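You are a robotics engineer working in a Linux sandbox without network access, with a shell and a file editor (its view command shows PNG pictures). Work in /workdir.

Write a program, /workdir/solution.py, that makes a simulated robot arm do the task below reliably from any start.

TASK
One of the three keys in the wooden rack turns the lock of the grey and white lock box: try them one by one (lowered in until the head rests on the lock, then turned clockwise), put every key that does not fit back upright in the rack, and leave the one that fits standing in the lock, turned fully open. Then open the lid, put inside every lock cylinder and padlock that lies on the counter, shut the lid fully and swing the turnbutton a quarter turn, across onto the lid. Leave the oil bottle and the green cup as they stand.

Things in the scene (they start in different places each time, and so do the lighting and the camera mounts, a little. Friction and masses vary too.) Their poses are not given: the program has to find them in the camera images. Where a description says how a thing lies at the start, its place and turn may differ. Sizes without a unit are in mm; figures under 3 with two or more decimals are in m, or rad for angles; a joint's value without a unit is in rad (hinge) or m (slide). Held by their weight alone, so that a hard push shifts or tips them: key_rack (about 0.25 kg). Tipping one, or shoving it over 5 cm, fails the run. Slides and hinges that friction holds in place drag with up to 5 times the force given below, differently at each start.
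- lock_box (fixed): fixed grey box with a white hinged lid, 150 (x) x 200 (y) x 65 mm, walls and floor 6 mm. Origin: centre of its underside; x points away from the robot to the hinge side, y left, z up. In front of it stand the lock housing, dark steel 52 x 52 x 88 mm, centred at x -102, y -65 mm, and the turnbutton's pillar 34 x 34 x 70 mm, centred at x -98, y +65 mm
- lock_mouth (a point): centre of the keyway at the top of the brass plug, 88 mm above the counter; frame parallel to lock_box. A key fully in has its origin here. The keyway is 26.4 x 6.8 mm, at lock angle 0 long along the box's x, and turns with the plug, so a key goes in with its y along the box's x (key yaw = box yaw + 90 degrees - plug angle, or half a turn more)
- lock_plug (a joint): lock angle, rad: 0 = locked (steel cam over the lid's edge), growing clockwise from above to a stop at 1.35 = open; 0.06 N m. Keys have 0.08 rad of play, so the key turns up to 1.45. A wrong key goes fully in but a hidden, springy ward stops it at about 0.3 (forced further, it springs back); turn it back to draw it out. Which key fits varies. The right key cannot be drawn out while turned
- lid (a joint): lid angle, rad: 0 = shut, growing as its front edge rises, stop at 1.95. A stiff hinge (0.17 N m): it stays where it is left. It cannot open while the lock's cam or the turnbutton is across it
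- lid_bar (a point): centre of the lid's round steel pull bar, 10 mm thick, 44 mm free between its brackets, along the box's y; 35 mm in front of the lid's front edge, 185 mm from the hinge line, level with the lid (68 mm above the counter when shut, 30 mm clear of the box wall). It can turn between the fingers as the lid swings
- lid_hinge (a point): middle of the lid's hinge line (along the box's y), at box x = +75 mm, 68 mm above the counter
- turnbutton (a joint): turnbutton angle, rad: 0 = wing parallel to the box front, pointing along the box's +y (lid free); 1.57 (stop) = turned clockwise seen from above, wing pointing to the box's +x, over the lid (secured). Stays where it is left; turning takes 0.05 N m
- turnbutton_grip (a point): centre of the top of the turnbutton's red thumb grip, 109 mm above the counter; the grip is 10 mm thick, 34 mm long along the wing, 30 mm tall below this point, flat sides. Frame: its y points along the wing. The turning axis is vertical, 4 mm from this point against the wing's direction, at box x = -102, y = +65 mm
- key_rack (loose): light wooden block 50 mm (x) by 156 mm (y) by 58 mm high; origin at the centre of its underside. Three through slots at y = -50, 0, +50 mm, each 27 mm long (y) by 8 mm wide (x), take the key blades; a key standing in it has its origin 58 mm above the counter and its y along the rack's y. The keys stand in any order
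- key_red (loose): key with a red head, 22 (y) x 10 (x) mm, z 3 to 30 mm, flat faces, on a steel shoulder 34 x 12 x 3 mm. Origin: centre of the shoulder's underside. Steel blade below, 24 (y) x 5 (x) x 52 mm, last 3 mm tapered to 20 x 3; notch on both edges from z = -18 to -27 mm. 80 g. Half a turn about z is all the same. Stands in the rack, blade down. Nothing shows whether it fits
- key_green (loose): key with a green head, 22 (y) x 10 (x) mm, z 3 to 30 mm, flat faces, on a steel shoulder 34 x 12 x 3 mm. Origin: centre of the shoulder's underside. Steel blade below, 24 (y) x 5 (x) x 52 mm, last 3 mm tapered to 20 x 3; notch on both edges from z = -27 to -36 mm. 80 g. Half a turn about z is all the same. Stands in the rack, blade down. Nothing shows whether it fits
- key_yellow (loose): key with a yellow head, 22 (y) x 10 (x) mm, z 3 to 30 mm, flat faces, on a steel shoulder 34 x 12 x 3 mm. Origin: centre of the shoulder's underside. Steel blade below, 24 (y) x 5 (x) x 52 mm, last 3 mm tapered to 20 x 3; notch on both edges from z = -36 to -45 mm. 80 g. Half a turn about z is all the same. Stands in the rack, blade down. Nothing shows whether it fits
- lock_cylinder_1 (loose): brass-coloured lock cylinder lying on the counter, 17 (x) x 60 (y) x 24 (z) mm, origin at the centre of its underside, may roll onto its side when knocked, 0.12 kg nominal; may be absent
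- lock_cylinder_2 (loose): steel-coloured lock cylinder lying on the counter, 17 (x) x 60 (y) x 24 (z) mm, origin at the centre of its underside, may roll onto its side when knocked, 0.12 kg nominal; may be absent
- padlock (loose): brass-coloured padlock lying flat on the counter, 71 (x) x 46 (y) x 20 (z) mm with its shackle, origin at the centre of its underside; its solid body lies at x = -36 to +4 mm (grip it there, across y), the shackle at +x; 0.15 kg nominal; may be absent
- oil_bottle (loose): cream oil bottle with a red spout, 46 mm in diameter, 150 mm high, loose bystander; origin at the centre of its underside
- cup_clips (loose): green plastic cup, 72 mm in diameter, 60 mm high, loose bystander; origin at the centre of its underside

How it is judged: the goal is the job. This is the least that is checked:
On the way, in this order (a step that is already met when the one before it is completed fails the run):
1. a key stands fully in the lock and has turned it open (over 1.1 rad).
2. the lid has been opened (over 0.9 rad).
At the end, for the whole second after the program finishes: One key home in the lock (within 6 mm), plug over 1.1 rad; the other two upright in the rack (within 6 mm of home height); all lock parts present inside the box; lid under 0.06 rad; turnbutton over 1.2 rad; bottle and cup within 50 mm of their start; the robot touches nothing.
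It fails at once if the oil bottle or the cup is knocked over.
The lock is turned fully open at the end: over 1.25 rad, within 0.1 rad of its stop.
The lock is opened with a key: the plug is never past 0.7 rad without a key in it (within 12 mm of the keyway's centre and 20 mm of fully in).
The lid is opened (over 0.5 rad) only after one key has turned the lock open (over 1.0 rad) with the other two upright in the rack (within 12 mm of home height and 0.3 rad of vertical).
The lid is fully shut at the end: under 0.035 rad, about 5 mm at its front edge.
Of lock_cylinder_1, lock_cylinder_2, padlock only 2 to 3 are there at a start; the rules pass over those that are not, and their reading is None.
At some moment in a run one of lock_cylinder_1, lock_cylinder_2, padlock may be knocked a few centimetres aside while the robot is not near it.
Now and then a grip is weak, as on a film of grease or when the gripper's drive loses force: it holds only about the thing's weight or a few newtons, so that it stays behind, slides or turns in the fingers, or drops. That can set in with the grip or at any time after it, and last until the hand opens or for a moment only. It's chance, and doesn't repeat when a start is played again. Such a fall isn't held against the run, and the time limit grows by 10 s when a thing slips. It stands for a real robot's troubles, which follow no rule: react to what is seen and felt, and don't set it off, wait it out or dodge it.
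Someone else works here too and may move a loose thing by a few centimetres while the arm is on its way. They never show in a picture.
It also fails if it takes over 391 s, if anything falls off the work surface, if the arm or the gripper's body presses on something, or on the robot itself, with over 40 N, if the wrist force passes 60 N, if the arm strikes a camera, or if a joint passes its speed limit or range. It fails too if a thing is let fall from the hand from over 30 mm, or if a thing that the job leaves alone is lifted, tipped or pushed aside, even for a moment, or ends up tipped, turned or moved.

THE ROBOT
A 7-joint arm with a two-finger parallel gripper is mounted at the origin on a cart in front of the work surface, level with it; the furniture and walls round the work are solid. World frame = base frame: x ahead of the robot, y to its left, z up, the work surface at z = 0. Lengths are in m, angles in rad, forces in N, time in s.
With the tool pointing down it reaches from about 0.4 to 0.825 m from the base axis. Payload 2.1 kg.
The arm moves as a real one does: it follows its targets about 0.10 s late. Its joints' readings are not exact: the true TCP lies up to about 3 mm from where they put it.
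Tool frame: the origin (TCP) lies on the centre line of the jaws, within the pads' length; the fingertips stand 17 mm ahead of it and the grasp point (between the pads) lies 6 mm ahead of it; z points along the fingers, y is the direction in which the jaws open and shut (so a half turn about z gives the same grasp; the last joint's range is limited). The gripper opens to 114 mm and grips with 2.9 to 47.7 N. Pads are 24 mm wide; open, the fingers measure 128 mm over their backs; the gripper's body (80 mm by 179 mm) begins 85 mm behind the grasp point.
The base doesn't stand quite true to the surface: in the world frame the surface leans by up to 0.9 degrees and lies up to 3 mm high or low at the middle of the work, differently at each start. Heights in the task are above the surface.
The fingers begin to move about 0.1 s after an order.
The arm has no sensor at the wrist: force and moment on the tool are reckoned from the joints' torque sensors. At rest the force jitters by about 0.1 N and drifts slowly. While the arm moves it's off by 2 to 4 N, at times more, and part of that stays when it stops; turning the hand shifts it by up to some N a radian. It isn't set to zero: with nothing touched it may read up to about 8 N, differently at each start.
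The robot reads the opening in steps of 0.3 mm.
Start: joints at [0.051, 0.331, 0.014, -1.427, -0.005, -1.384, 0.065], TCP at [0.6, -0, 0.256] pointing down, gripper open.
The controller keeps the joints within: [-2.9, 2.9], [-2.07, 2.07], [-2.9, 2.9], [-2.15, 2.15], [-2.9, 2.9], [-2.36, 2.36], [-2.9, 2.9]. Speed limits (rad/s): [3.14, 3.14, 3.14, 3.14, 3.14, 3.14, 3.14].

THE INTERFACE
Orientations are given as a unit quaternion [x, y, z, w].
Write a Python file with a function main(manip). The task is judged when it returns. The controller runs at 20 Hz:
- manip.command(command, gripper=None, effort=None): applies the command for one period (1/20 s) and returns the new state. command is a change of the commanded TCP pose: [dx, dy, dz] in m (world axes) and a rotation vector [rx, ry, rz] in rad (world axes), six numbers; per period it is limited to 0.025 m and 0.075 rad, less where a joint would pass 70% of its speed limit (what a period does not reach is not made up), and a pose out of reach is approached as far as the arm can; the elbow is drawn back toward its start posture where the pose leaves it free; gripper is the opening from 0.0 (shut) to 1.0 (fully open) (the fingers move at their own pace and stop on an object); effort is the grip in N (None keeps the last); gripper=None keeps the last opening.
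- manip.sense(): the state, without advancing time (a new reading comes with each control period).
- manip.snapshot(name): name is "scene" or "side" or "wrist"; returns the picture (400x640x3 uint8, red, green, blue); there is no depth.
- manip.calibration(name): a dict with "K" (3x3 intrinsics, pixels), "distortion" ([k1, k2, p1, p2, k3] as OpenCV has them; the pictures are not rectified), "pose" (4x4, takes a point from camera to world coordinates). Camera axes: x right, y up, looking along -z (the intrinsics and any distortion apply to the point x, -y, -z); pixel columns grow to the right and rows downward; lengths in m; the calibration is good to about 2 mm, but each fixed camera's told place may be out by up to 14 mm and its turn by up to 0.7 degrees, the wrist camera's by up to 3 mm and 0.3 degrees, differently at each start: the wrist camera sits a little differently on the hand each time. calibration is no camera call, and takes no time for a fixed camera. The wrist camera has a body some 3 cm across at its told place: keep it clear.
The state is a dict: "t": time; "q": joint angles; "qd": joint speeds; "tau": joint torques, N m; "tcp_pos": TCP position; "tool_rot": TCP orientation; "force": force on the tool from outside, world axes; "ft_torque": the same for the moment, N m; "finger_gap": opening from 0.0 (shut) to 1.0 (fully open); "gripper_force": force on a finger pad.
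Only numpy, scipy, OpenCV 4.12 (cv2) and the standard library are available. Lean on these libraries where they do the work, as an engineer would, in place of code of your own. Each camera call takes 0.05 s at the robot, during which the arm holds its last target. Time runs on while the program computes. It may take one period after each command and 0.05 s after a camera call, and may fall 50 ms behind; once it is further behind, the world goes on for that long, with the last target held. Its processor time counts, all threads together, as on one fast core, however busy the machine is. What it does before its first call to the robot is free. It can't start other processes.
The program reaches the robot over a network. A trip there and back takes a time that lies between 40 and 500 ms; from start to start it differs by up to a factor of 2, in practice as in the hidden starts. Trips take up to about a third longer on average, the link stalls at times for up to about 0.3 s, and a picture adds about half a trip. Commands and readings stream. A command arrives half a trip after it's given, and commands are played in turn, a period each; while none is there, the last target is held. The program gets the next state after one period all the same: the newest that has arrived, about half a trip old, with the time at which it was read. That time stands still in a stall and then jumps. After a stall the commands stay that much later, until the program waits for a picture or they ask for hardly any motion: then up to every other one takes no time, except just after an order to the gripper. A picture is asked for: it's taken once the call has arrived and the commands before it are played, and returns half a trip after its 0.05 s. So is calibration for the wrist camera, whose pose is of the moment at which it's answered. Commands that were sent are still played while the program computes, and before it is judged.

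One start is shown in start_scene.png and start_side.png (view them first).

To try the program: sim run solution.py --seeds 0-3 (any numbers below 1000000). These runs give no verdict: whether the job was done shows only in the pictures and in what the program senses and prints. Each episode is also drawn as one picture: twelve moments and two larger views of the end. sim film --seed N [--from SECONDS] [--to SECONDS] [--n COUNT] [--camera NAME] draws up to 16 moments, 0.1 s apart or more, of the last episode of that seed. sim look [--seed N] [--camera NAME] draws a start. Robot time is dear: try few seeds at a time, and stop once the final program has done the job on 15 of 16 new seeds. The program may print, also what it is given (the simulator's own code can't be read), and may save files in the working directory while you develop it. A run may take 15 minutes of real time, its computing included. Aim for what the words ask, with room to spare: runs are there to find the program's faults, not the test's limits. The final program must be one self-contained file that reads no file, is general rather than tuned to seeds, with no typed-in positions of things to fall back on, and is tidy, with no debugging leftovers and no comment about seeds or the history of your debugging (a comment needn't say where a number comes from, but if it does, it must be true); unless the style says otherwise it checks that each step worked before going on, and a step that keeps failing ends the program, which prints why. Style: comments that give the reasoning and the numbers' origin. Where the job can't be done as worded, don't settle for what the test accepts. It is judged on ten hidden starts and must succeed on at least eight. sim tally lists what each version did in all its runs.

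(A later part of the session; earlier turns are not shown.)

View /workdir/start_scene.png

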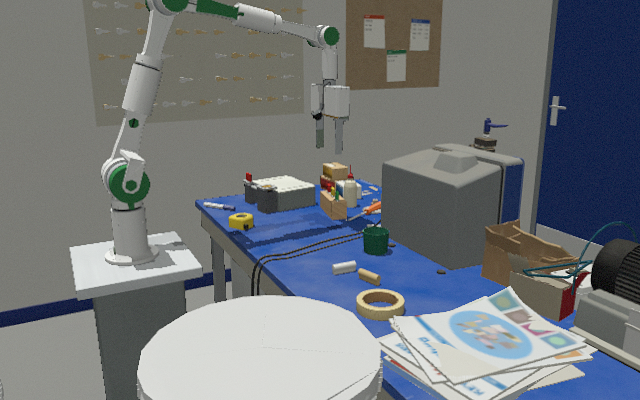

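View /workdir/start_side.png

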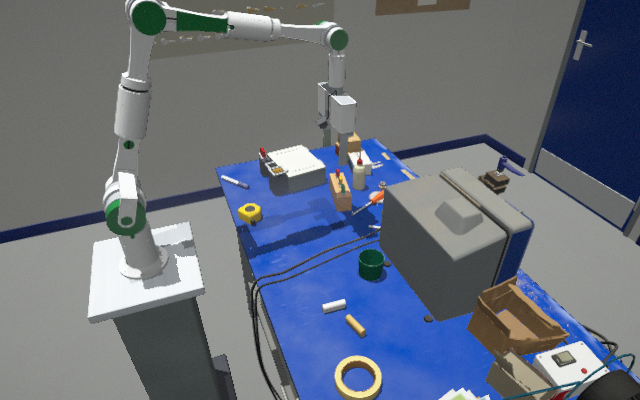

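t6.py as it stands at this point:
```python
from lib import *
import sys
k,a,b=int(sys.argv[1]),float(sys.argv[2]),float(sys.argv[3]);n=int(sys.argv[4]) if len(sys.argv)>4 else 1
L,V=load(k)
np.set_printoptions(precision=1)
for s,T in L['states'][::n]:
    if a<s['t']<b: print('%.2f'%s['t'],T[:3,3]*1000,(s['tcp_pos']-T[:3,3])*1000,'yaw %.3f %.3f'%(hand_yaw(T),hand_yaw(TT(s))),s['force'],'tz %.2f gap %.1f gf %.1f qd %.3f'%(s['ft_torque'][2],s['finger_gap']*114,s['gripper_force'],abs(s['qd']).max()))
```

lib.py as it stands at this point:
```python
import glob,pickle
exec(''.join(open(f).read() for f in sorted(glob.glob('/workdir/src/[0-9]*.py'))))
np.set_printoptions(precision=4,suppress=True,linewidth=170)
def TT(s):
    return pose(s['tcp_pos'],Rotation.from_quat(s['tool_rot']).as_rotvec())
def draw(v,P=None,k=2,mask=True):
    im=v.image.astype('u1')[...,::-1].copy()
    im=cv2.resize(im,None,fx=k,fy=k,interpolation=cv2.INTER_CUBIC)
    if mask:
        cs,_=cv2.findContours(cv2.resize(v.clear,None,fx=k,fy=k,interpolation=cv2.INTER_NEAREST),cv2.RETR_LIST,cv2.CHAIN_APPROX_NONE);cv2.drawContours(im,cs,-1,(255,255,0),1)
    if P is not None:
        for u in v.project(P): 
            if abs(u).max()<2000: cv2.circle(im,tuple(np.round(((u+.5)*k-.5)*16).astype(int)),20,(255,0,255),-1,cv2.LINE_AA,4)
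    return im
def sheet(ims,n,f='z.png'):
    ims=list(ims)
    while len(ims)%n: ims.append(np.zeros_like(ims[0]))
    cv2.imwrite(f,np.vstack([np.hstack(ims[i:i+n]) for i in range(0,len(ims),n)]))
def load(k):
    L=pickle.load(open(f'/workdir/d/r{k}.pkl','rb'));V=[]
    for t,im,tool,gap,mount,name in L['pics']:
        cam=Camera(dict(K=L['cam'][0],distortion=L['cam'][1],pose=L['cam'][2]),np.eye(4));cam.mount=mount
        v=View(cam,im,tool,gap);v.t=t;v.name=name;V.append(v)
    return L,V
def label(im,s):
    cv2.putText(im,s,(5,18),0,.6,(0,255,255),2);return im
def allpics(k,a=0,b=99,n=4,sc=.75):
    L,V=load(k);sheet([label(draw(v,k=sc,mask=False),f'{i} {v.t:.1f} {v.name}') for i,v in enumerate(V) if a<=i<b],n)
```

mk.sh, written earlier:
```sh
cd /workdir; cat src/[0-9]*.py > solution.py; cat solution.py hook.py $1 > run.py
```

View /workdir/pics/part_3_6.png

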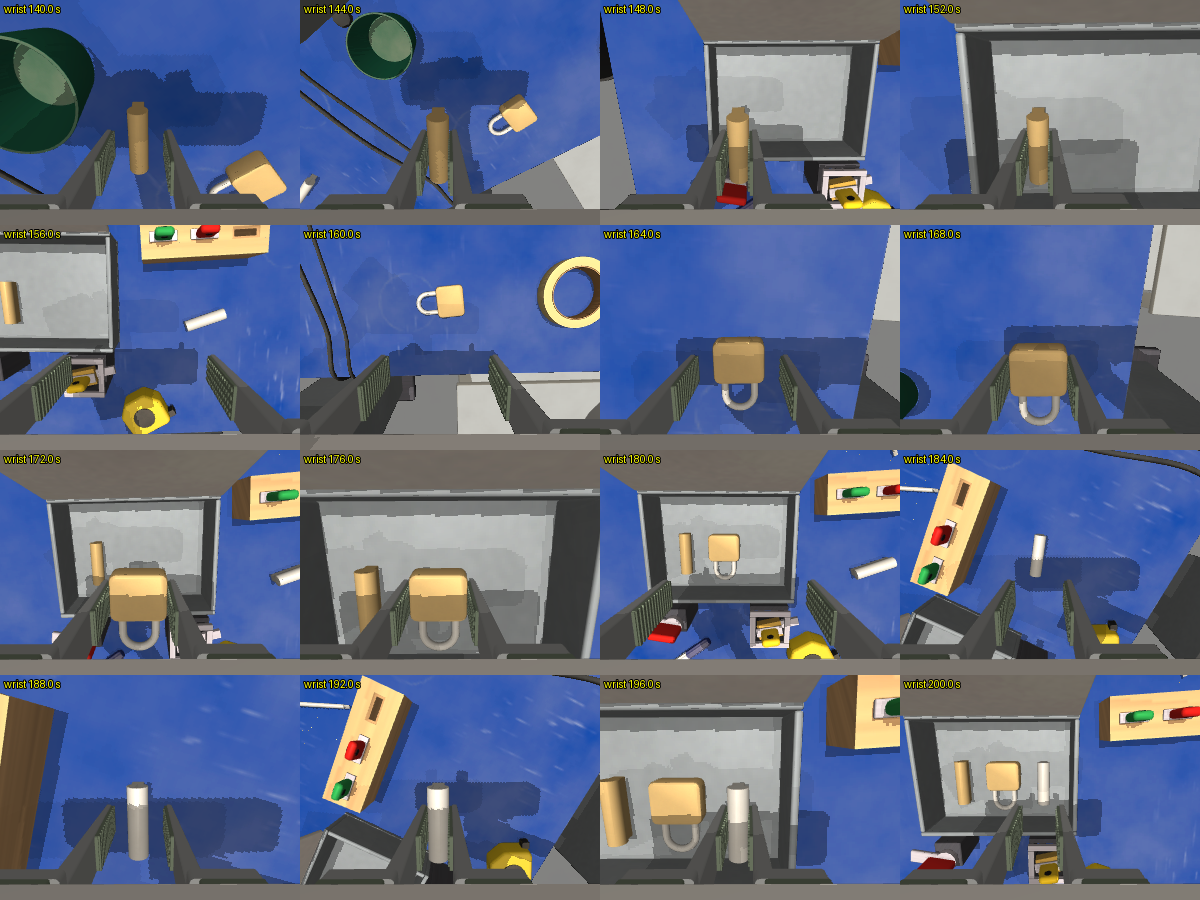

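```bash
cd /workdir && cat > exp4.py <<'EOF'
import random as _r
_R=_r.SystemRandom()
_send2=Arm.send; _F=dict(n=None,m=0,seen=set())
def _s2(self,change=(0,)*6,**k):
    if _F['n'] is not None and self.state['gripper_force']>8:
        _F['n']-=1
        if _F['n']<=0:
            _F['n']=None;_F['m']=14;k=dict(gripper=(self.gap+.012)/MAX_GAP);print('INJECT',self.state['t'],self.tool[:3,3])
    elif _F['m']:
        _F['m']-=1
        if 'gripper' in k:_F['m']=0
        elif not _F['m']: k=dict(gripper=0.)
    _send2(self,change,**k)
Arm.send=_s2
def _wrap(name,lo,hi):
    f=getattr(Job,name)
    def g(self,*a):
        if name not in _F['seen']: _F['seen'].add(name);_F['n']=_R.randint(lo,hi)
        return f(self,*a)
    setattr(Job,name,g)
_wrap('open_lid',35,90);_wrap('place_part',15,55);_wrap('shut_lid',35,90)
EOF
sh mk.sh exp4.py; sim run run.py --seeds 9,13,14,1
```

```text
seed 9: stopped at 155.22 s: the force at the wrist passed 60 N (155.22 s, 0.72 s of it while the program computed)
  peaks (forces smoothed over 0.04 s; joint_speed as a share of its limit): {'wrist_N': 61.06, 'joint_speed': 0.52}; upsets: ['padlock knocked at 43.3 s', 'lock_cylinder_2 was moved 22 mm at 76.1 s']
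  printed:
    [ 12.9 s] box at [ 0.567  0.253 -0.002], yaw 0.12
    [ 18.9 s] rack at [ 0.61 -0.05 -0.  ], yaw -0.15
            feel lower_key 35.2 dist 67.0 59.2
    [ 42.8 s] the red key fits: lock open at 1.35 rad
    INJECT 53.3417 [0.4683 0.2417 0.1273]
    [ 53.8 s] the lid's bar slipped or stuck
    [ 57.3 s] lid seen at 0.53 rad
    [ 67.4 s] lid open
    [ 75.2 s] on the counter: cylinder, padlock
    [ 78.9 s] picking the cylinder at [ 0.49  -0.366]
            feel pick_up 84.5 dist 40.0 32.8
    INJECT 88.5833 [ 0.5081 -0.1507  0.1703]
    [ 89.9 s] the cylinder slipped from the fingers
    [ 93.5 s] picking the padlock at [0.394 0.011]
            feel pick_up 98.2 dist 40.0 34.3
            feel place_part 106.2 dist 43.0 33.4
    [115.2 s] on the counter: cylinder
    [118.2 s] picking the cylinder at [0.511 0.047]
            feel pick_up 123.9 dist 40.0 33.4
            feel place_part 132.0 dist 43.0 36.5
    [141.1 s] on the counter: nothing
    INJECT 152.5 [0.495  0.2463 0.1766]
    [153.0 s] the lid's bar slipped or stuck
    log 30
seed 13: ran (265.04 s, 0.45 s of it while the program computed)
  peaks (forces smoothed over 0.04 s; joint_speed as a share of its limit): {'wrist_N': 20.32, 'joint_speed': 0.53}; upsets: ['lock_cylinder_1 knocked at 53.4 s', 'lock_cylinder_1 was moved 32 mm at 118.5 s']
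  printed:
    [ 13.8 s] box at [0.54  0.293 0.002], yaw -0.09
    [ 17.8 s] rack at [0.661 0.043 0.001], yaw 0.09
            feel lower_key 36.7 dist 67.0 57.7
            feel lower_key 55.6 dist 67.0 60.0
    [ 58.4 s] the green key doesn't fit and is back in the rack
            feel lower_key 76.5 dist 67.0 57.8
    [ 84.4 s] the red key fits: lock open at 1.35 rad
    INJECT 97.15 [0.4942 0.2951 0.2126]
    [ 97.8 s] the lid's bar slipped or stuck
    [101.8 s] lid seen at 1.31 rad
    [110.6 s] lid open
    [117.8 s] on the counter: padlock, cylinder, cylinder
    [120.1 s] picking the padlock at [ 0.456 -0.352]
            feel pick_up 126.4 dist 40.0 31.8
    INJECT 130.1917 [ 0.4681 -0.2226  0.1701]
    [131.5 s] the padlock slipped from the fingers
    [135.5 s] picking the cylinder at [ 0.491 -0.028]
            feel pick_up 141.5 dist 40.0 33.6
            feel place_part 151.3 dist 43.0 36.6
    [160.0 s] picking the cylinder at [ 0.507 -0.263]
            feel pick_up 168.5 dist 40.0 33.0
            feel place_part 179.8 dist 43.0 36.0
    [189.1 s] on the counter: padlock
    [191.7 s] picking the padlock at [ 0.505 -0.093]
            feel pick_up 197.7 dist 40.0 33.9
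            feel place_part 208.1 dist 43.0 36.4
    [217.4 s] on the counter: nothing
    INJECT 228.1417 [0.5746 0.2883 0.2515]
    [228.7 s] the lid's bar slipped or stuck
    [232.8 s] lid seen at 0.94 rad
            feel shut_lid 244.8 dist 18.0 13.0
    [250.6 s] lid shut (-0.004 rad)
    [252.9 s] turnbutton at 0.42 rad
    [263.5 s] turnbutton at 1.62 rad
    [263.5 s] done
    log 33
seed 14: ran (188.81 s, 0.7 s of it while the program computed)
  peaks (forces smoothed over 0.04 s; joint_speed as a share of its limit): {'wrist_N': 24.74, 'joint_speed': 0.45}; upsets: ['padlock knocked at 52.5 s']
  printed:
    [ 12.9 s] box at [ 0.579  0.235 -0.002], yaw 0.15
    [ 15.8 s] rack at [0.553 0.021 0.   ], yaw 0.15
            feel lower_key 32.7 dist 67.0 58.6
    [ 40.2 s] the yellow key fits: lock open at 1.35 rad
    INJECT 50.625 [0.4715 0.2189 0.0869]
    [ 51.1 s] the lid's bar slipped or stuck
    [ 55.4 s] lid seen at 0.16 rad
    [ 66.9 s] lid open
    [ 74.4 s] on the counter: padlock, cylinder
    [ 77.1 s] picking the padlock at [ 0.475 -0.467]
            feel pick_up 83.2 dist 40.0 34.1
    INJECT 88.0333 [ 0.5169 -0.0979  0.1708]
    [ 89.3 s] the padlock slipped from the fingers
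    [ 93.8 s] picking the cylinder at [0.471 0.002]
            feel pick_up 99.2 dist 40.0 33.9
            feel place_part 107.6 dist 43.0 36.0
    [116.6 s] on the counter: padlock
    [120.3 s] picking the padlock at [0.435 0.07 ]
            feel pick_up 126.5 dist 40.0 33.1
            feel place_part 134.4 dist 43.0 35.3
    [143.3 s] on the counter: nothing
    INJECT 153.2667 [0.6247 0.2441 0.2499]
    [153.7 s] the lid's bar slipped or stuck
    [157.3 s] lid seen at 1.16 rad
            feel shut_lid 167.6 dist 18.0 7.4
    [173.2 s] lid shut (-0.007 rad)
    [176.4 s] turnbutton at 0.45 rad
    [187.3 s] turnbutton at 1.62 rad
    [187.3 s] done
    log 31
seed 1: ran (187.13 s, 0.86 s of it while the program computed)
  peaks (forces smoothed over 0.04 s; joint_speed as a share of its limit): {'wrist_N': 59.2, 'joint_speed': 0.68}; upsets: ['lock_cylinder_2 knocked at 44.2 s']
  printed:
    [ 12.9 s] box at [ 0.592  0.202 -0.001], yaw 0.19
    [ 16.1 s] rack at [ 0.583 -0.054 -0.   ], yaw -0.15
            feel lower_key 32.0 dist 67.0 57.6
    [ 39.7 s] the red key fits: lock open at 1.35 rad
    INJECT 50.5 [0.4987 0.1839 0.1371]
    [ 51.0 s] the lid's bar slipped or stuck
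    [ 54.7 s] lid seen at 0.76 rad
    [ 63.9 s] lid open
    [ 71.2 s] on the counter: cylinder, cylinder
    [ 73.4 s] picking the cylinder at [ 0.495 -0.371]
            feel pick_up 81.3 dist 40.0 34.1
    INJECT 85.6167 [ 0.5201 -0.1538  0.1704]
    [ 87.0 s] the cylinder slipped from the fingers
    [ 90.6 s] picking the cylinder at [0.476 0.034]
            feel pick_up 98.0 dist 40.0 33.1
            feel place_part 106.9 dist 43.0 34.2
    [115.7 s] on the counter: cylinder
    [118.8 s] picking the cylinder at [0.54  0.028]
            feel pick_up 125.0 dist 40.0 33.0
            feel place_part 133.4 dist 43.0 34.8
    [142.3 s] on the counter: nothing
    INJECT 153.8833 [0.4983 0.1859 0.1356]
    [154.4 s] the lid's bar slipped or stuck
    [159.4 s] lid seen at 0.22 rad
            feel shut_lid 168.1 dist 18.0 6.6
    [173.0 s] lid shut (-0.002 rad)
    [175.6 s] turnbutton at 0.39 rad
    [185.7 s] turnbutton at 1.59 rad
    [185.7 s] done
    log 32
seed 1 drawn, picture: /workdir/pics/film_38_1.png
seed 9 drawn, picture: /workdir/pics/film_38_9.png
seed 13 drawn, picture: /workdir/pics/film_38_13.png
seed 14 drawn, picture: /workdir/pics/film_38_14.png
4 run
```

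```bash
cd /workdir && python3 t6.py 30 152 156 2; python3 t6.py 32 153.4 158 3; sim film --seed 9 --from 152.2 --to 155.2 --n 12 --camera wrist
```

View /workdir/pics/part_4_9.png

```text
152.04 [500.5 246.3 183. ] [30.8  4.2 31.4] yaw 1.687 1.688 [0.1 4.5 3.1] tz -0.37 gap 9.8 gf 20.0 qd 0.343
152.15 [493.8 245.4 174.3] [27.8  3.9 32. ] yaw 1.687 1.688 [1.  4.6 2.7] tz -0.32 gap 9.8 gf 20.0 qd 0.330
152.26 [487.8 244.7 165.5] [24.9  3.6 32.1] yaw 1.687 1.688 [0.7 4.3 2.2] tz -0.32 gap 9.8 gf 20.0 qd 0.314
152.35 [482.5 244.  156.8] [23.2  3.5 33.3] yaw 1.687 1.688 [0.8 6.7 1.2] tz -0.46 gap 9.8 gf 20.0 qd 0.297
152.45 [477.9 243.5 148.1] [20.5  3.2 33.2] yaw 1.687 1.688 [0.6 4.4 0.9] tz -0.33 gap 9.8 gf 20.0 qd 0.287
152.55 [474.  243.  139.6] [17.7  2.9 32.4] yaw 1.687 1.688 [-0.7  4.6  1.7] tz -0.42 gap 9.8 gf 20.0 qd 0.264
152.65 [470.7 242.5 131.5] [15.1  2.7 31.3] yaw 1.687 1.688 [0.3 4.8 2.1] tz -0.38 gap 9.8 gf 20.0 qd 0.242
152.75 [468.  242.2 123.7] [12.8  2.4 30.1] yaw 1.687 1.688 [0.7 6.3 1.6] tz -0.41 gap 9.8 gf 20.0 qd 0.217
152.85 [465.7 241.9 116.4] [10.8  2.2 29.1] yaw 1.687 1.688 [0.3 5.  2.2] tz -0.40 gap 9.8 gf 20.0 qd 0.212
152.95 [464.  241.6 109.7] [ 8.8  2.  28.5] yaw 1.687 1.688 [1.5 4.4 1.9] tz -0.29 gap 10.6 gf 2.0 qd 0.185
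153.04 [462.6 241.4 103.5] [ 4.5  0.6 26.2] yaw 1.687 1.685 [-5.2  4.6 -0.1] tz -0.65 gap 19.0 gf 0.5 qd 0.244
153.15 [463.1 241.6 105.8] [ 2.6 -0.2 15.3] yaw 1.687 1.685 [-2.1  6.   0.3] tz -0.58 gap 21.5 gf 0.9 qd 0.197
153.25 [465.3 242.  115.5] [ 0.4 -1.7 -1.1] yaw 1.687 1.684 [-1.9  5.4  2.8] tz -0.60 gap 21.8 gf 1.2 qd 0.168
153.29 [467.9 242.7 127.4] [ -2.4  -2.7 -15.6] yaw 1.686 1.686 [-2.   4.7  1.6] tz -0.56 gap 21.8 gf 1.2 qd 0.153
153.45 [469.3 243.  133.4] [ -5.6  -3.5 -28.8] yaw 1.686 1.688 [-1.1  3.3 -0.1] tz -0.46 gap 21.8 gf 1.2 qd 0.020
153.55 [469.4 243.  133.7] [ -5.6  -3.5 -28.2] yaw 1.686 1.687 [  4.4   5.4 -10.6] tz -0.46 gap 21.8 gf 4.2 qd 0.149
153.64 [469.4 243.  133.7] [ -2.1  -3.1 -20.3] yaw 1.686 1.687 [  7.8   4.2 -11.3] tz -0.37 gap 21.2 gf 5.8 qd 0.211
153.75 [469.4 243.  133.7] [ 9.4 -1.7 -8.8] yaw 1.686 1.684 [ 19.5   8.6 -20.4] tz -0.48 gap 10.6 gf 11.9 qd 0.175
153.85 [469.4 243.  133.7] [12.1 -1.4 -5.3] yaw 1.686 1.684 [ 20.1   8.3 -23.4] tz -0.46 gap 8.9 gf 20.0 qd 0.016
153.94 [469.4 243.  133.7] [ 9.9 -1.6 -5. ] yaw 1.686 1.682 [ 15.8   8.5 -17. ] tz -0.41 gap 13.8 gf 10.1 qd 0.154
154.05 [469.4 243.  133.7] [ 3.8 -2.3 -4.8] yaw 1.686 1.683 [  6.6   4.1 -10.6] tz -0.34 gap 25.3 gf 4.9 qd 0.077
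154.15 [469.4 243.  133.7] [ 2.6 -2.4 -4.8] yaw 1.686 1.683 [  4.2   4.2 -11.1] tz -0.43 gap 27.9 gf 4.1 qd 0.012
154.22 [469.4 243.  133.7] [ 2.5 -2.5 -4.7] yaw 1.686 1.683 [ 4.8  4.1 -9.9] tz -0.38 gap 28.1 gf 3.9 qd 0.012
154.35 [469.4 243.  133.7] [ 2.4 -2.5 -4.6] yaw 1.686 1.683 [  4.8   4.2 -10.4] tz -0.38 gap 28.1 gf 4.1 qd 0.012
154.45 [469.4 243.  133.9] [ 2.4 -2.5 -4.8] yaw 1.686 1.683 [  5.2   4.3 -11.1] tz -0.39 gap 28.1 gf 4.3 qd 0.010
154.55 [469.4 243.  138.5] [ 2.4 -2.5 -9.4] yaw 1.686 1.684 [  5.5   4.4 -11.5] tz -0.41 gap 28.1 gf 4.5 qd 0.010
154.66 [469.4 243.  152.2] [  2.4  -2.5 -23. ] yaw 1.686 1.684 [  5.7   4.8 -12. ] tz -0.44 gap 28.1 gf 4.7 qd 0.010
154.76 [469.4 243.  175.1] [  2.4  -2.5 -45.9] yaw 1.686 1.684 [  5.8   4.8 -12.4] tz -0.45 gap 28.1 gf 4.9 qd 0.010
154.82 [469.4 243.  204.2] [  2.4  -2.5 -75. ] yaw 1.686 1.684 [  7.    5.  -13.1] tz -0.42 gap 28.1 gf 5.4 qd 0.010
154.95 [469.4 243.  234.6] [  6.6  -2.  -98.6] yaw 1.686 1.684 [ 16.2   7.6 -22.5] tz -0.48 gap 28.1 gf 11.2 qd 0.173
155.05 [469.4 243.  261.2] [  17.7   -0.6 -109.3] yaw 1.686 1.682 [ 39.2  12.4 -43.2] tz -0.27 gap 29.6 gf 20.6 qd 0.310
153.51 [500.7 184.9 140.8] [13.3  4.  25.9] yaw 1.759 1.760 [2.9 9.7 1.3] tz -0.01 gap 9.8 gf 20.0 qd 0.255
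153.66 [495.9 183.9 128.7] [10.3  3.5 24.3] yaw 1.759 1.760 [ 4.4 10.5  1.7] tz -0.13 gap 9.8 gf 20.0 qd 0.218
153.81 [492.4 183.3 117.6] [ 8.2  3.1 23.3] yaw 1.759 1.760 [ 5.6 11.8  0.5] tz -0.23 gap 9.8 gf 20.0 qd 0.206
153.96 [490.  182.8 107.7] [ 6.1  2.7 22.4] yaw 1.759 1.761 [ 5.1 11.3  3.7] tz -0.15 gap 9.8 gf 20.0 qd 0.180
154.12 [488.3 182.5  99.1] [ 3.9  2.3 19.3] yaw 1.759 1.761 [ 3.  12.4  1.5] tz -0.05 gap 9.8 gf 20.0 qd 0.159
154.27 [487.2 182.3  91.9] [ 2.2  2.  15.9] yaw 1.759 1.761 [ 2.5 12.1  2.2] tz -0.02 gap 9.8 gf 9.2 qd 0.128
154.38 [486.5 182.1  86.2] [-1.4 -4.5 13.4] yaw 1.759 1.758 [ 1.4  9.1 -0.9] tz -0.03 gap 19.5 gf 0.0 qd 0.086
154.57 [486.1 180.4  93.5] [ 0.8 -1.5 -2.8] yaw 1.759 1.756 [1.  5.4 1.5] tz -0.03 gap 21.8 gf 0.0 qd 0.168
154.72 [485.7 178.6 100.7] [  0.2   3.4 -14.2] yaw 1.759 1.760 [ 0.7  6.6 -0.2] tz -0.04 gap 21.8 gf 0.0 qd 0.039
154.87 [485.7 178.6 100.7] [-2.5  0.9 -9.4] yaw 1.759 1.761 [ 2.1  8.8 -1.7] tz -0.08 gap 21.8 gf 0.0 qd 0.155
155.01 [485.7 178.6 100.7] [-0.6  0.2 -2.2] yaw 1.759 1.759 [ 3.1  7.8 -2.1] tz -0.05 gap 19.0 gf 0.3 qd 0.137
155.17 [485.7 178.6 100.7] [-0.8 -0.7 -1. ] yaw 1.759 1.759 [ 1.8  6.6 -1.5] tz -0.09 gap 27.3 gf 0.0 qd 0.038
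155.31 [485.7 178.6 100.7] [-0.  -0.5 -0.5] yaw 1.759 1.759 [ 1.4  6.7 -2.3] tz -0.06 gap 27.9 gf 0.0 qd 0.010
155.46 [485.7 178.6 100.7] [ 0.1 -0.3 -0.2] yaw 1.759 1.759 [ 0.8  7.1 -2.7] tz -0.01 gap 28.1 gf 0.0 qd 0.010
155.60 [485.7 178.6 102.1] [ 0.1 -0.2 -1.4] yaw 1.759 1.759 [ 0.7  7.1 -2.9] tz 0.01 gap 28.1 gf 0.0 qd 0.010
155.77 [485.7 178.6 118. ] [  0.1  -0.1 -17.1] yaw 1.759 1.759 [ 0.5  7.2 -2.6] tz 0.03 gap 28.1 gf 0.0 qd 0.009
155.91 [485.7 178.6 154.7] [ -0.4  -0.2 -51.6] yaw 1.759 1.759 [-0.3  7.8 -1.6] tz 0.08 gap 28.1 gf 0.0 qd 0.125
156.07 [485.7 178.6 203.8] [ -0.5  -0.2 -81.5] yaw 1.759 1.759 [ 0.8  6.7 -2. ] tz -0.02 gap 28.1 gf 0.0 qd 0.430
156.21 [485.7 178.6 250.3] [ -0.3   0.2 -91.9] yaw 1.759 1.759 [-0.6  7.5 -3.9] tz 0.11 gap 28.1 gf 0.0 qd 0.659
156.37 [485.7 178.6 280.4] [  0.2   0.1 -70. ] yaw 1.759 1.759 [-0.2  6.7 -2.8] tz 0.07 gap 28.1 gf 0.0 qd 0.708
156.52 [485.7 178.6 289.8] [  0.4   0.1 -34.5] yaw 1.759 1.759 [ 0.4  8.5 -1.5] tz 0.04 gap 28.1 gf 0.0 qd 0.534
156.67 [486.  178.6 290. ] [ 0.   0.3 -7.3] yaw 1.759 1.759 [ 2.2  6.8 -1.6] tz -0.11 gap 28.1 gf 0.0 qd 0.240
156.81 [497.4 177.5 289.9] [-11.8   1.3  -0.1] yaw 1.759 1.759 [-0.6  8.  -0.8] tz 0.11 gap 28.1 gf 0.0 qd 0.034
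156.96 [527.7 174.8 289.6] [-41.8   3.8   1.2] yaw 1.759 1.759 [-0.4  8.2 -0.8] tz 0.09 gap 36.5 gf 0.0 qd 0.082
157.12 [561.5 171.7 289.4] [-61.6   5.1   2.2] yaw 1.759 1.759 [ 0.2  8.4 -1.2] tz 0.02 gap 57.1 gf 0.0 qd 0.364
157.26 [579.8 170.  289.2] [-50.4   3.8   1.9] yaw 1.759 1.758 [-1.5  6.5 -1.4] tz 0.19 gap 76.4 gf 0.0 qd 0.536
157.41 [581.7 169.9 289.2] [-17.6   0.9   1. ] yaw 1.759 1.757 [ 0.6  8.1 -0.8] tz 0.06 gap 96.8 gf 0.0 qd 0.422
157.55 [581.7 169.9 289.2] [-1.4 -2.4  0.3] yaw 1.759 1.755 [-0.2  8.9  0. ] tz 0.13 gap 112.3 gf 0.0 qd 0.135
157.72 [581.7 169.9 289.2] [ 0.4 -1.   0.5] yaw 1.759 1.758 [ 0.5  7.  -1.4] tz 0.02 gap 114.0 gf 0.0 qd 0.016
157.83 [581.7 169.9 289.2] [0.1 0.2 0.5] yaw 1.759 1.760 [ 1.4  7.6 -2.2] tz -0.06 gap 114.0 gf 0.0 qd 0.013
picture: /workdir/pics/part_4_9.png
```

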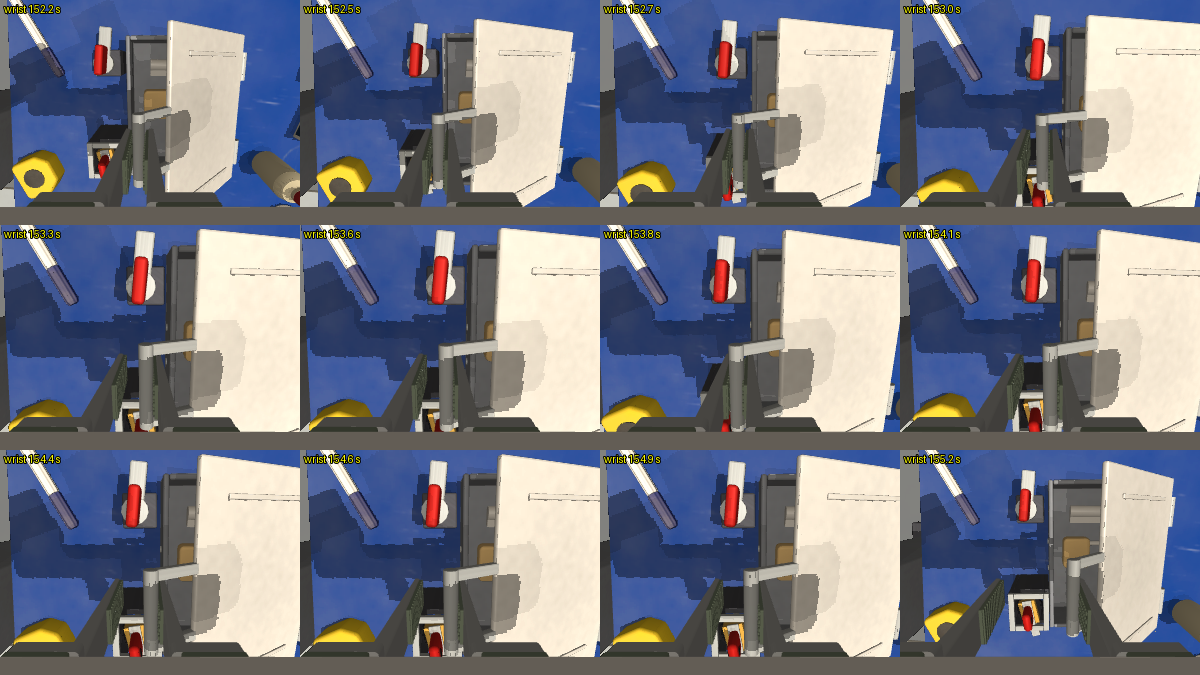

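```bash
cd /workdir && python3 -c "
from lib import *
for k in (30,31,32,33):
    L,_=load(k);F=np.array([s['force'] for s,_ in L['states']]);n=np.linalg.norm(F-F[0],axis=1);t=np.array([s['t'] for s,_ in L['states']]);print(k,np.unique(t[n>22].round()),n.max())
"; python3 t6.py 32 50.3 53.5 2
```

```text
30 [154. 155.] 61.021360824207264
31 [ 99. 127. 168.] 26.15846521932242
32 [ 53.  98. 168.] 68.38794516248893
33 [] 21.910713647796562
50.37 [505.9 185.9 149.3] [-11.2  -2.6 -23.3] yaw 1.759 1.759 [ 1.6  5.6 -5.1] tz 0.03 gap 9.8 gf 20.0 qd 0.196
50.47 [510.7 186.8 158.2] [-13.1  -3.1 -23.9] yaw 1.759 1.759 [ 1.4  5.4 -6.2] tz 0.03 gap 9.8 gf 20.0 qd 0.207
50.56 [516.2 187.8 167.1] [-15.4  -3.6 -24.9] yaw 1.759 1.759 [ 1.8  5.8 -3.8] tz -0.01 gap 9.8 gf 20.0 qd 0.240
50.66 [522.4 189.  175.9] [-17.5  -4.  -24.9] yaw 1.759 1.759 [-0.3  5.7 -6.3] tz 0.12 gap 9.8 gf 20.0 qd 0.222
50.73 [529.2 190.3 184.5] [-20.8  -4.7 -26.5] yaw 1.759 1.759 [-0.6  4.3 -4.9] tz 0.05 gap 9.8 gf 20.0 qd 0.238
50.85 [536.7 191.8 192.9] [-21.4  -4.9 -23.1] yaw 1.759 1.759 [-0.9  4.8 -4.2] tz 0.03 gap 9.8 gf 20.0 qd 0.275
50.96 [544.8 193.3 200.9] [-21.5  -3.7 -20.9] yaw 1.759 1.759 [-2.1  7.2 -2.3] tz 0.11 gap 18.4 gf 0.9 qd 0.292
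51.05 [548.9 194.1 204.6] [-19.5  -3.  -17.2] yaw 1.759 1.761 [-2.   6.4 -2.5] tz 0.05 gap 21.2 gf 1.2 qd 0.302
51.16 [544.9 193.4 200.8] [-8.3 -1.  -4.7] yaw 1.759 1.760 [-5.9  5.1 -2.4] tz 0.21 gap 21.8 gf 2.0 qd 0.322
51.26 [536.2 191.9 192.4] [ 7.6  1.8 11.6] yaw 1.759 1.760 [-6.2  5.2  0.7] tz 0.12 gap 21.8 gf 3.2 qd 0.239
51.37 [527.5 190.4 184.1] [18.4  3.7 22.1] yaw 1.759 1.760 [-6.1  4.7  1.8] tz 0.10 gap 21.8 gf 3.1 qd 0.023
51.45 [523.6 189.7 180.3] [22.1  4.9 22.9] yaw 1.759 1.760 [-1.8  7.1  1.4] tz 0.05 gap 21.8 gf 1.1 qd 0.363
51.56 [523.3 189.6 180.1] [16.9  4.6 13. ] yaw 1.759 1.760 [1.4 7.5 0.7] tz -0.05 gap 21.5 gf 0.0 qd 0.357
51.67 [523.3 189.6 180.1] [11.5  3.7  5.2] yaw 1.759 1.757 [ 6.5  7.5 -4.7] tz 0.05 gap 11.5 gf 3.7 qd 0.296
51.75 [523.3 189.6 180.1] [9.3 3.3 1.7] yaw 1.759 1.759 [ 9.7  9.6 -5. ] tz -0.09 gap 8.9 gf 20.0 qd 0.113
51.87 [523.3 189.6 180.1] [6.7 2.8 1.2] yaw 1.759 1.759 [ 4.9  8.9 -0.3] tz -0.11 gap 13.5 gf 1.3 qd 0.127
51.97 [523.3 189.6 180.1] [1.2 1.5 1. ] yaw 1.759 1.760 [ 1.1  6.9 -1.4] tz -0.05 gap 24.7 gf 0.0 qd 0.126
52.05 [523.3 189.6 180.1] [0.3 2.  0.7] yaw 1.759 1.761 [ 1.4  6.6 -1.4] tz -0.07 gap 27.6 gf 0.0 qd 0.018
52.16 [523.3 189.6 180.1] [-0.1  1.1  0.5] yaw 1.759 1.760 [ 2.2  7.  -0.7] tz -0.11 gap 27.9 gf 0.0 qd 0.010
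52.27 [523.3 189.6 180.1] [-0.4  0.7  0.3] yaw 1.759 1.760 [ 1.7  6.3 -0.8] tz -0.09 gap 27.9 gf 0.0 qd 0.015
52.37 [523.3 189.6 181.8] [-0.3  0.6 -1.6] yaw 1.759 1.760 [ 2.   6.3 -0.6] tz -0.11 gap 28.1 gf 0.0 qd 0.003
52.47 [523.3 189.6 191.5] [ -0.4   0.5 -11.2] yaw 1.759 1.760 [ 1.6  6.6 -0.6] tz -0.07 gap 28.1 gf 0.0 qd 0.001
52.55 [523.3 189.6 210.3] [ -0.3   0.6 -29.8] yaw 1.759 1.760 [ 2.2  6.8 -0.5] tz -0.11 gap 28.1 gf 0.0 qd 0.014
52.67 [523.3 189.6 235. ] [ -0.4   0.4 -50.1] yaw 1.759 1.759 [ 4.9  7.4 -5.6] tz -0.06 gap 28.1 gf 1.9 qd 0.223
52.76 [523.3 189.6 259.7] [  8.1   1.8 -64.1] yaw 1.759 1.759 [ 24.7  12.8 -32.6] tz -0.01 gap 28.1 gf 14.2 qd 0.256
52.84 [523.3 189.6 278.6] [ 15.4   2.8 -72. ] yaw 1.759 1.763 [ 40.5  19.1 -46.9] tz 0.12 gap 32.2 gf 17.5 qd 0.869
52.97 [523.3 189.6 288.2] [ -0.6  -0.7 -41.2] yaw 1.759 1.754 [ 1.4  9.2 -0.7] tz 0.00 gap 28.4 gf 0.0 qd 0.422
53.07 [523.3 189.6 290. ] [ -2.7  -0.8 -19.4] yaw 1.759 1.759 [-0.2  7.9 -1.6] tz 0.02 gap 28.1 gf 0.0 qd 0.452
53.15 [523.5 189.3 290. ] [-2.5 -0.7 -7.3] yaw 1.759 1.759 [0.6 7.6 0. ] tz 0.02 gap 28.1 gf 0.0 qd 0.197
53.26 [526.3 183.7 290. ] [-4.6  5.4 -1.1] yaw 1.759 1.759 [ 1.1  6.9 -2.2] tz -0.03 gap 28.1 gf 0.0 qd 0.041
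53.36 [531.7 172.6 289.9] [-9.5 16.7 -0.3] yaw 1.759 1.759 [ 0.1  7.  -1.3] tz 0.05 gap 30.2 gf 0.0 qd 0.017
53.44 [536.2 163.6 289.8] [-12.8  24.4   0.4] yaw 1.759 1.760 [-0.7  8.  -2.1] tz 0.10 gap 39.3 gf 0.0 qd 0.108
```

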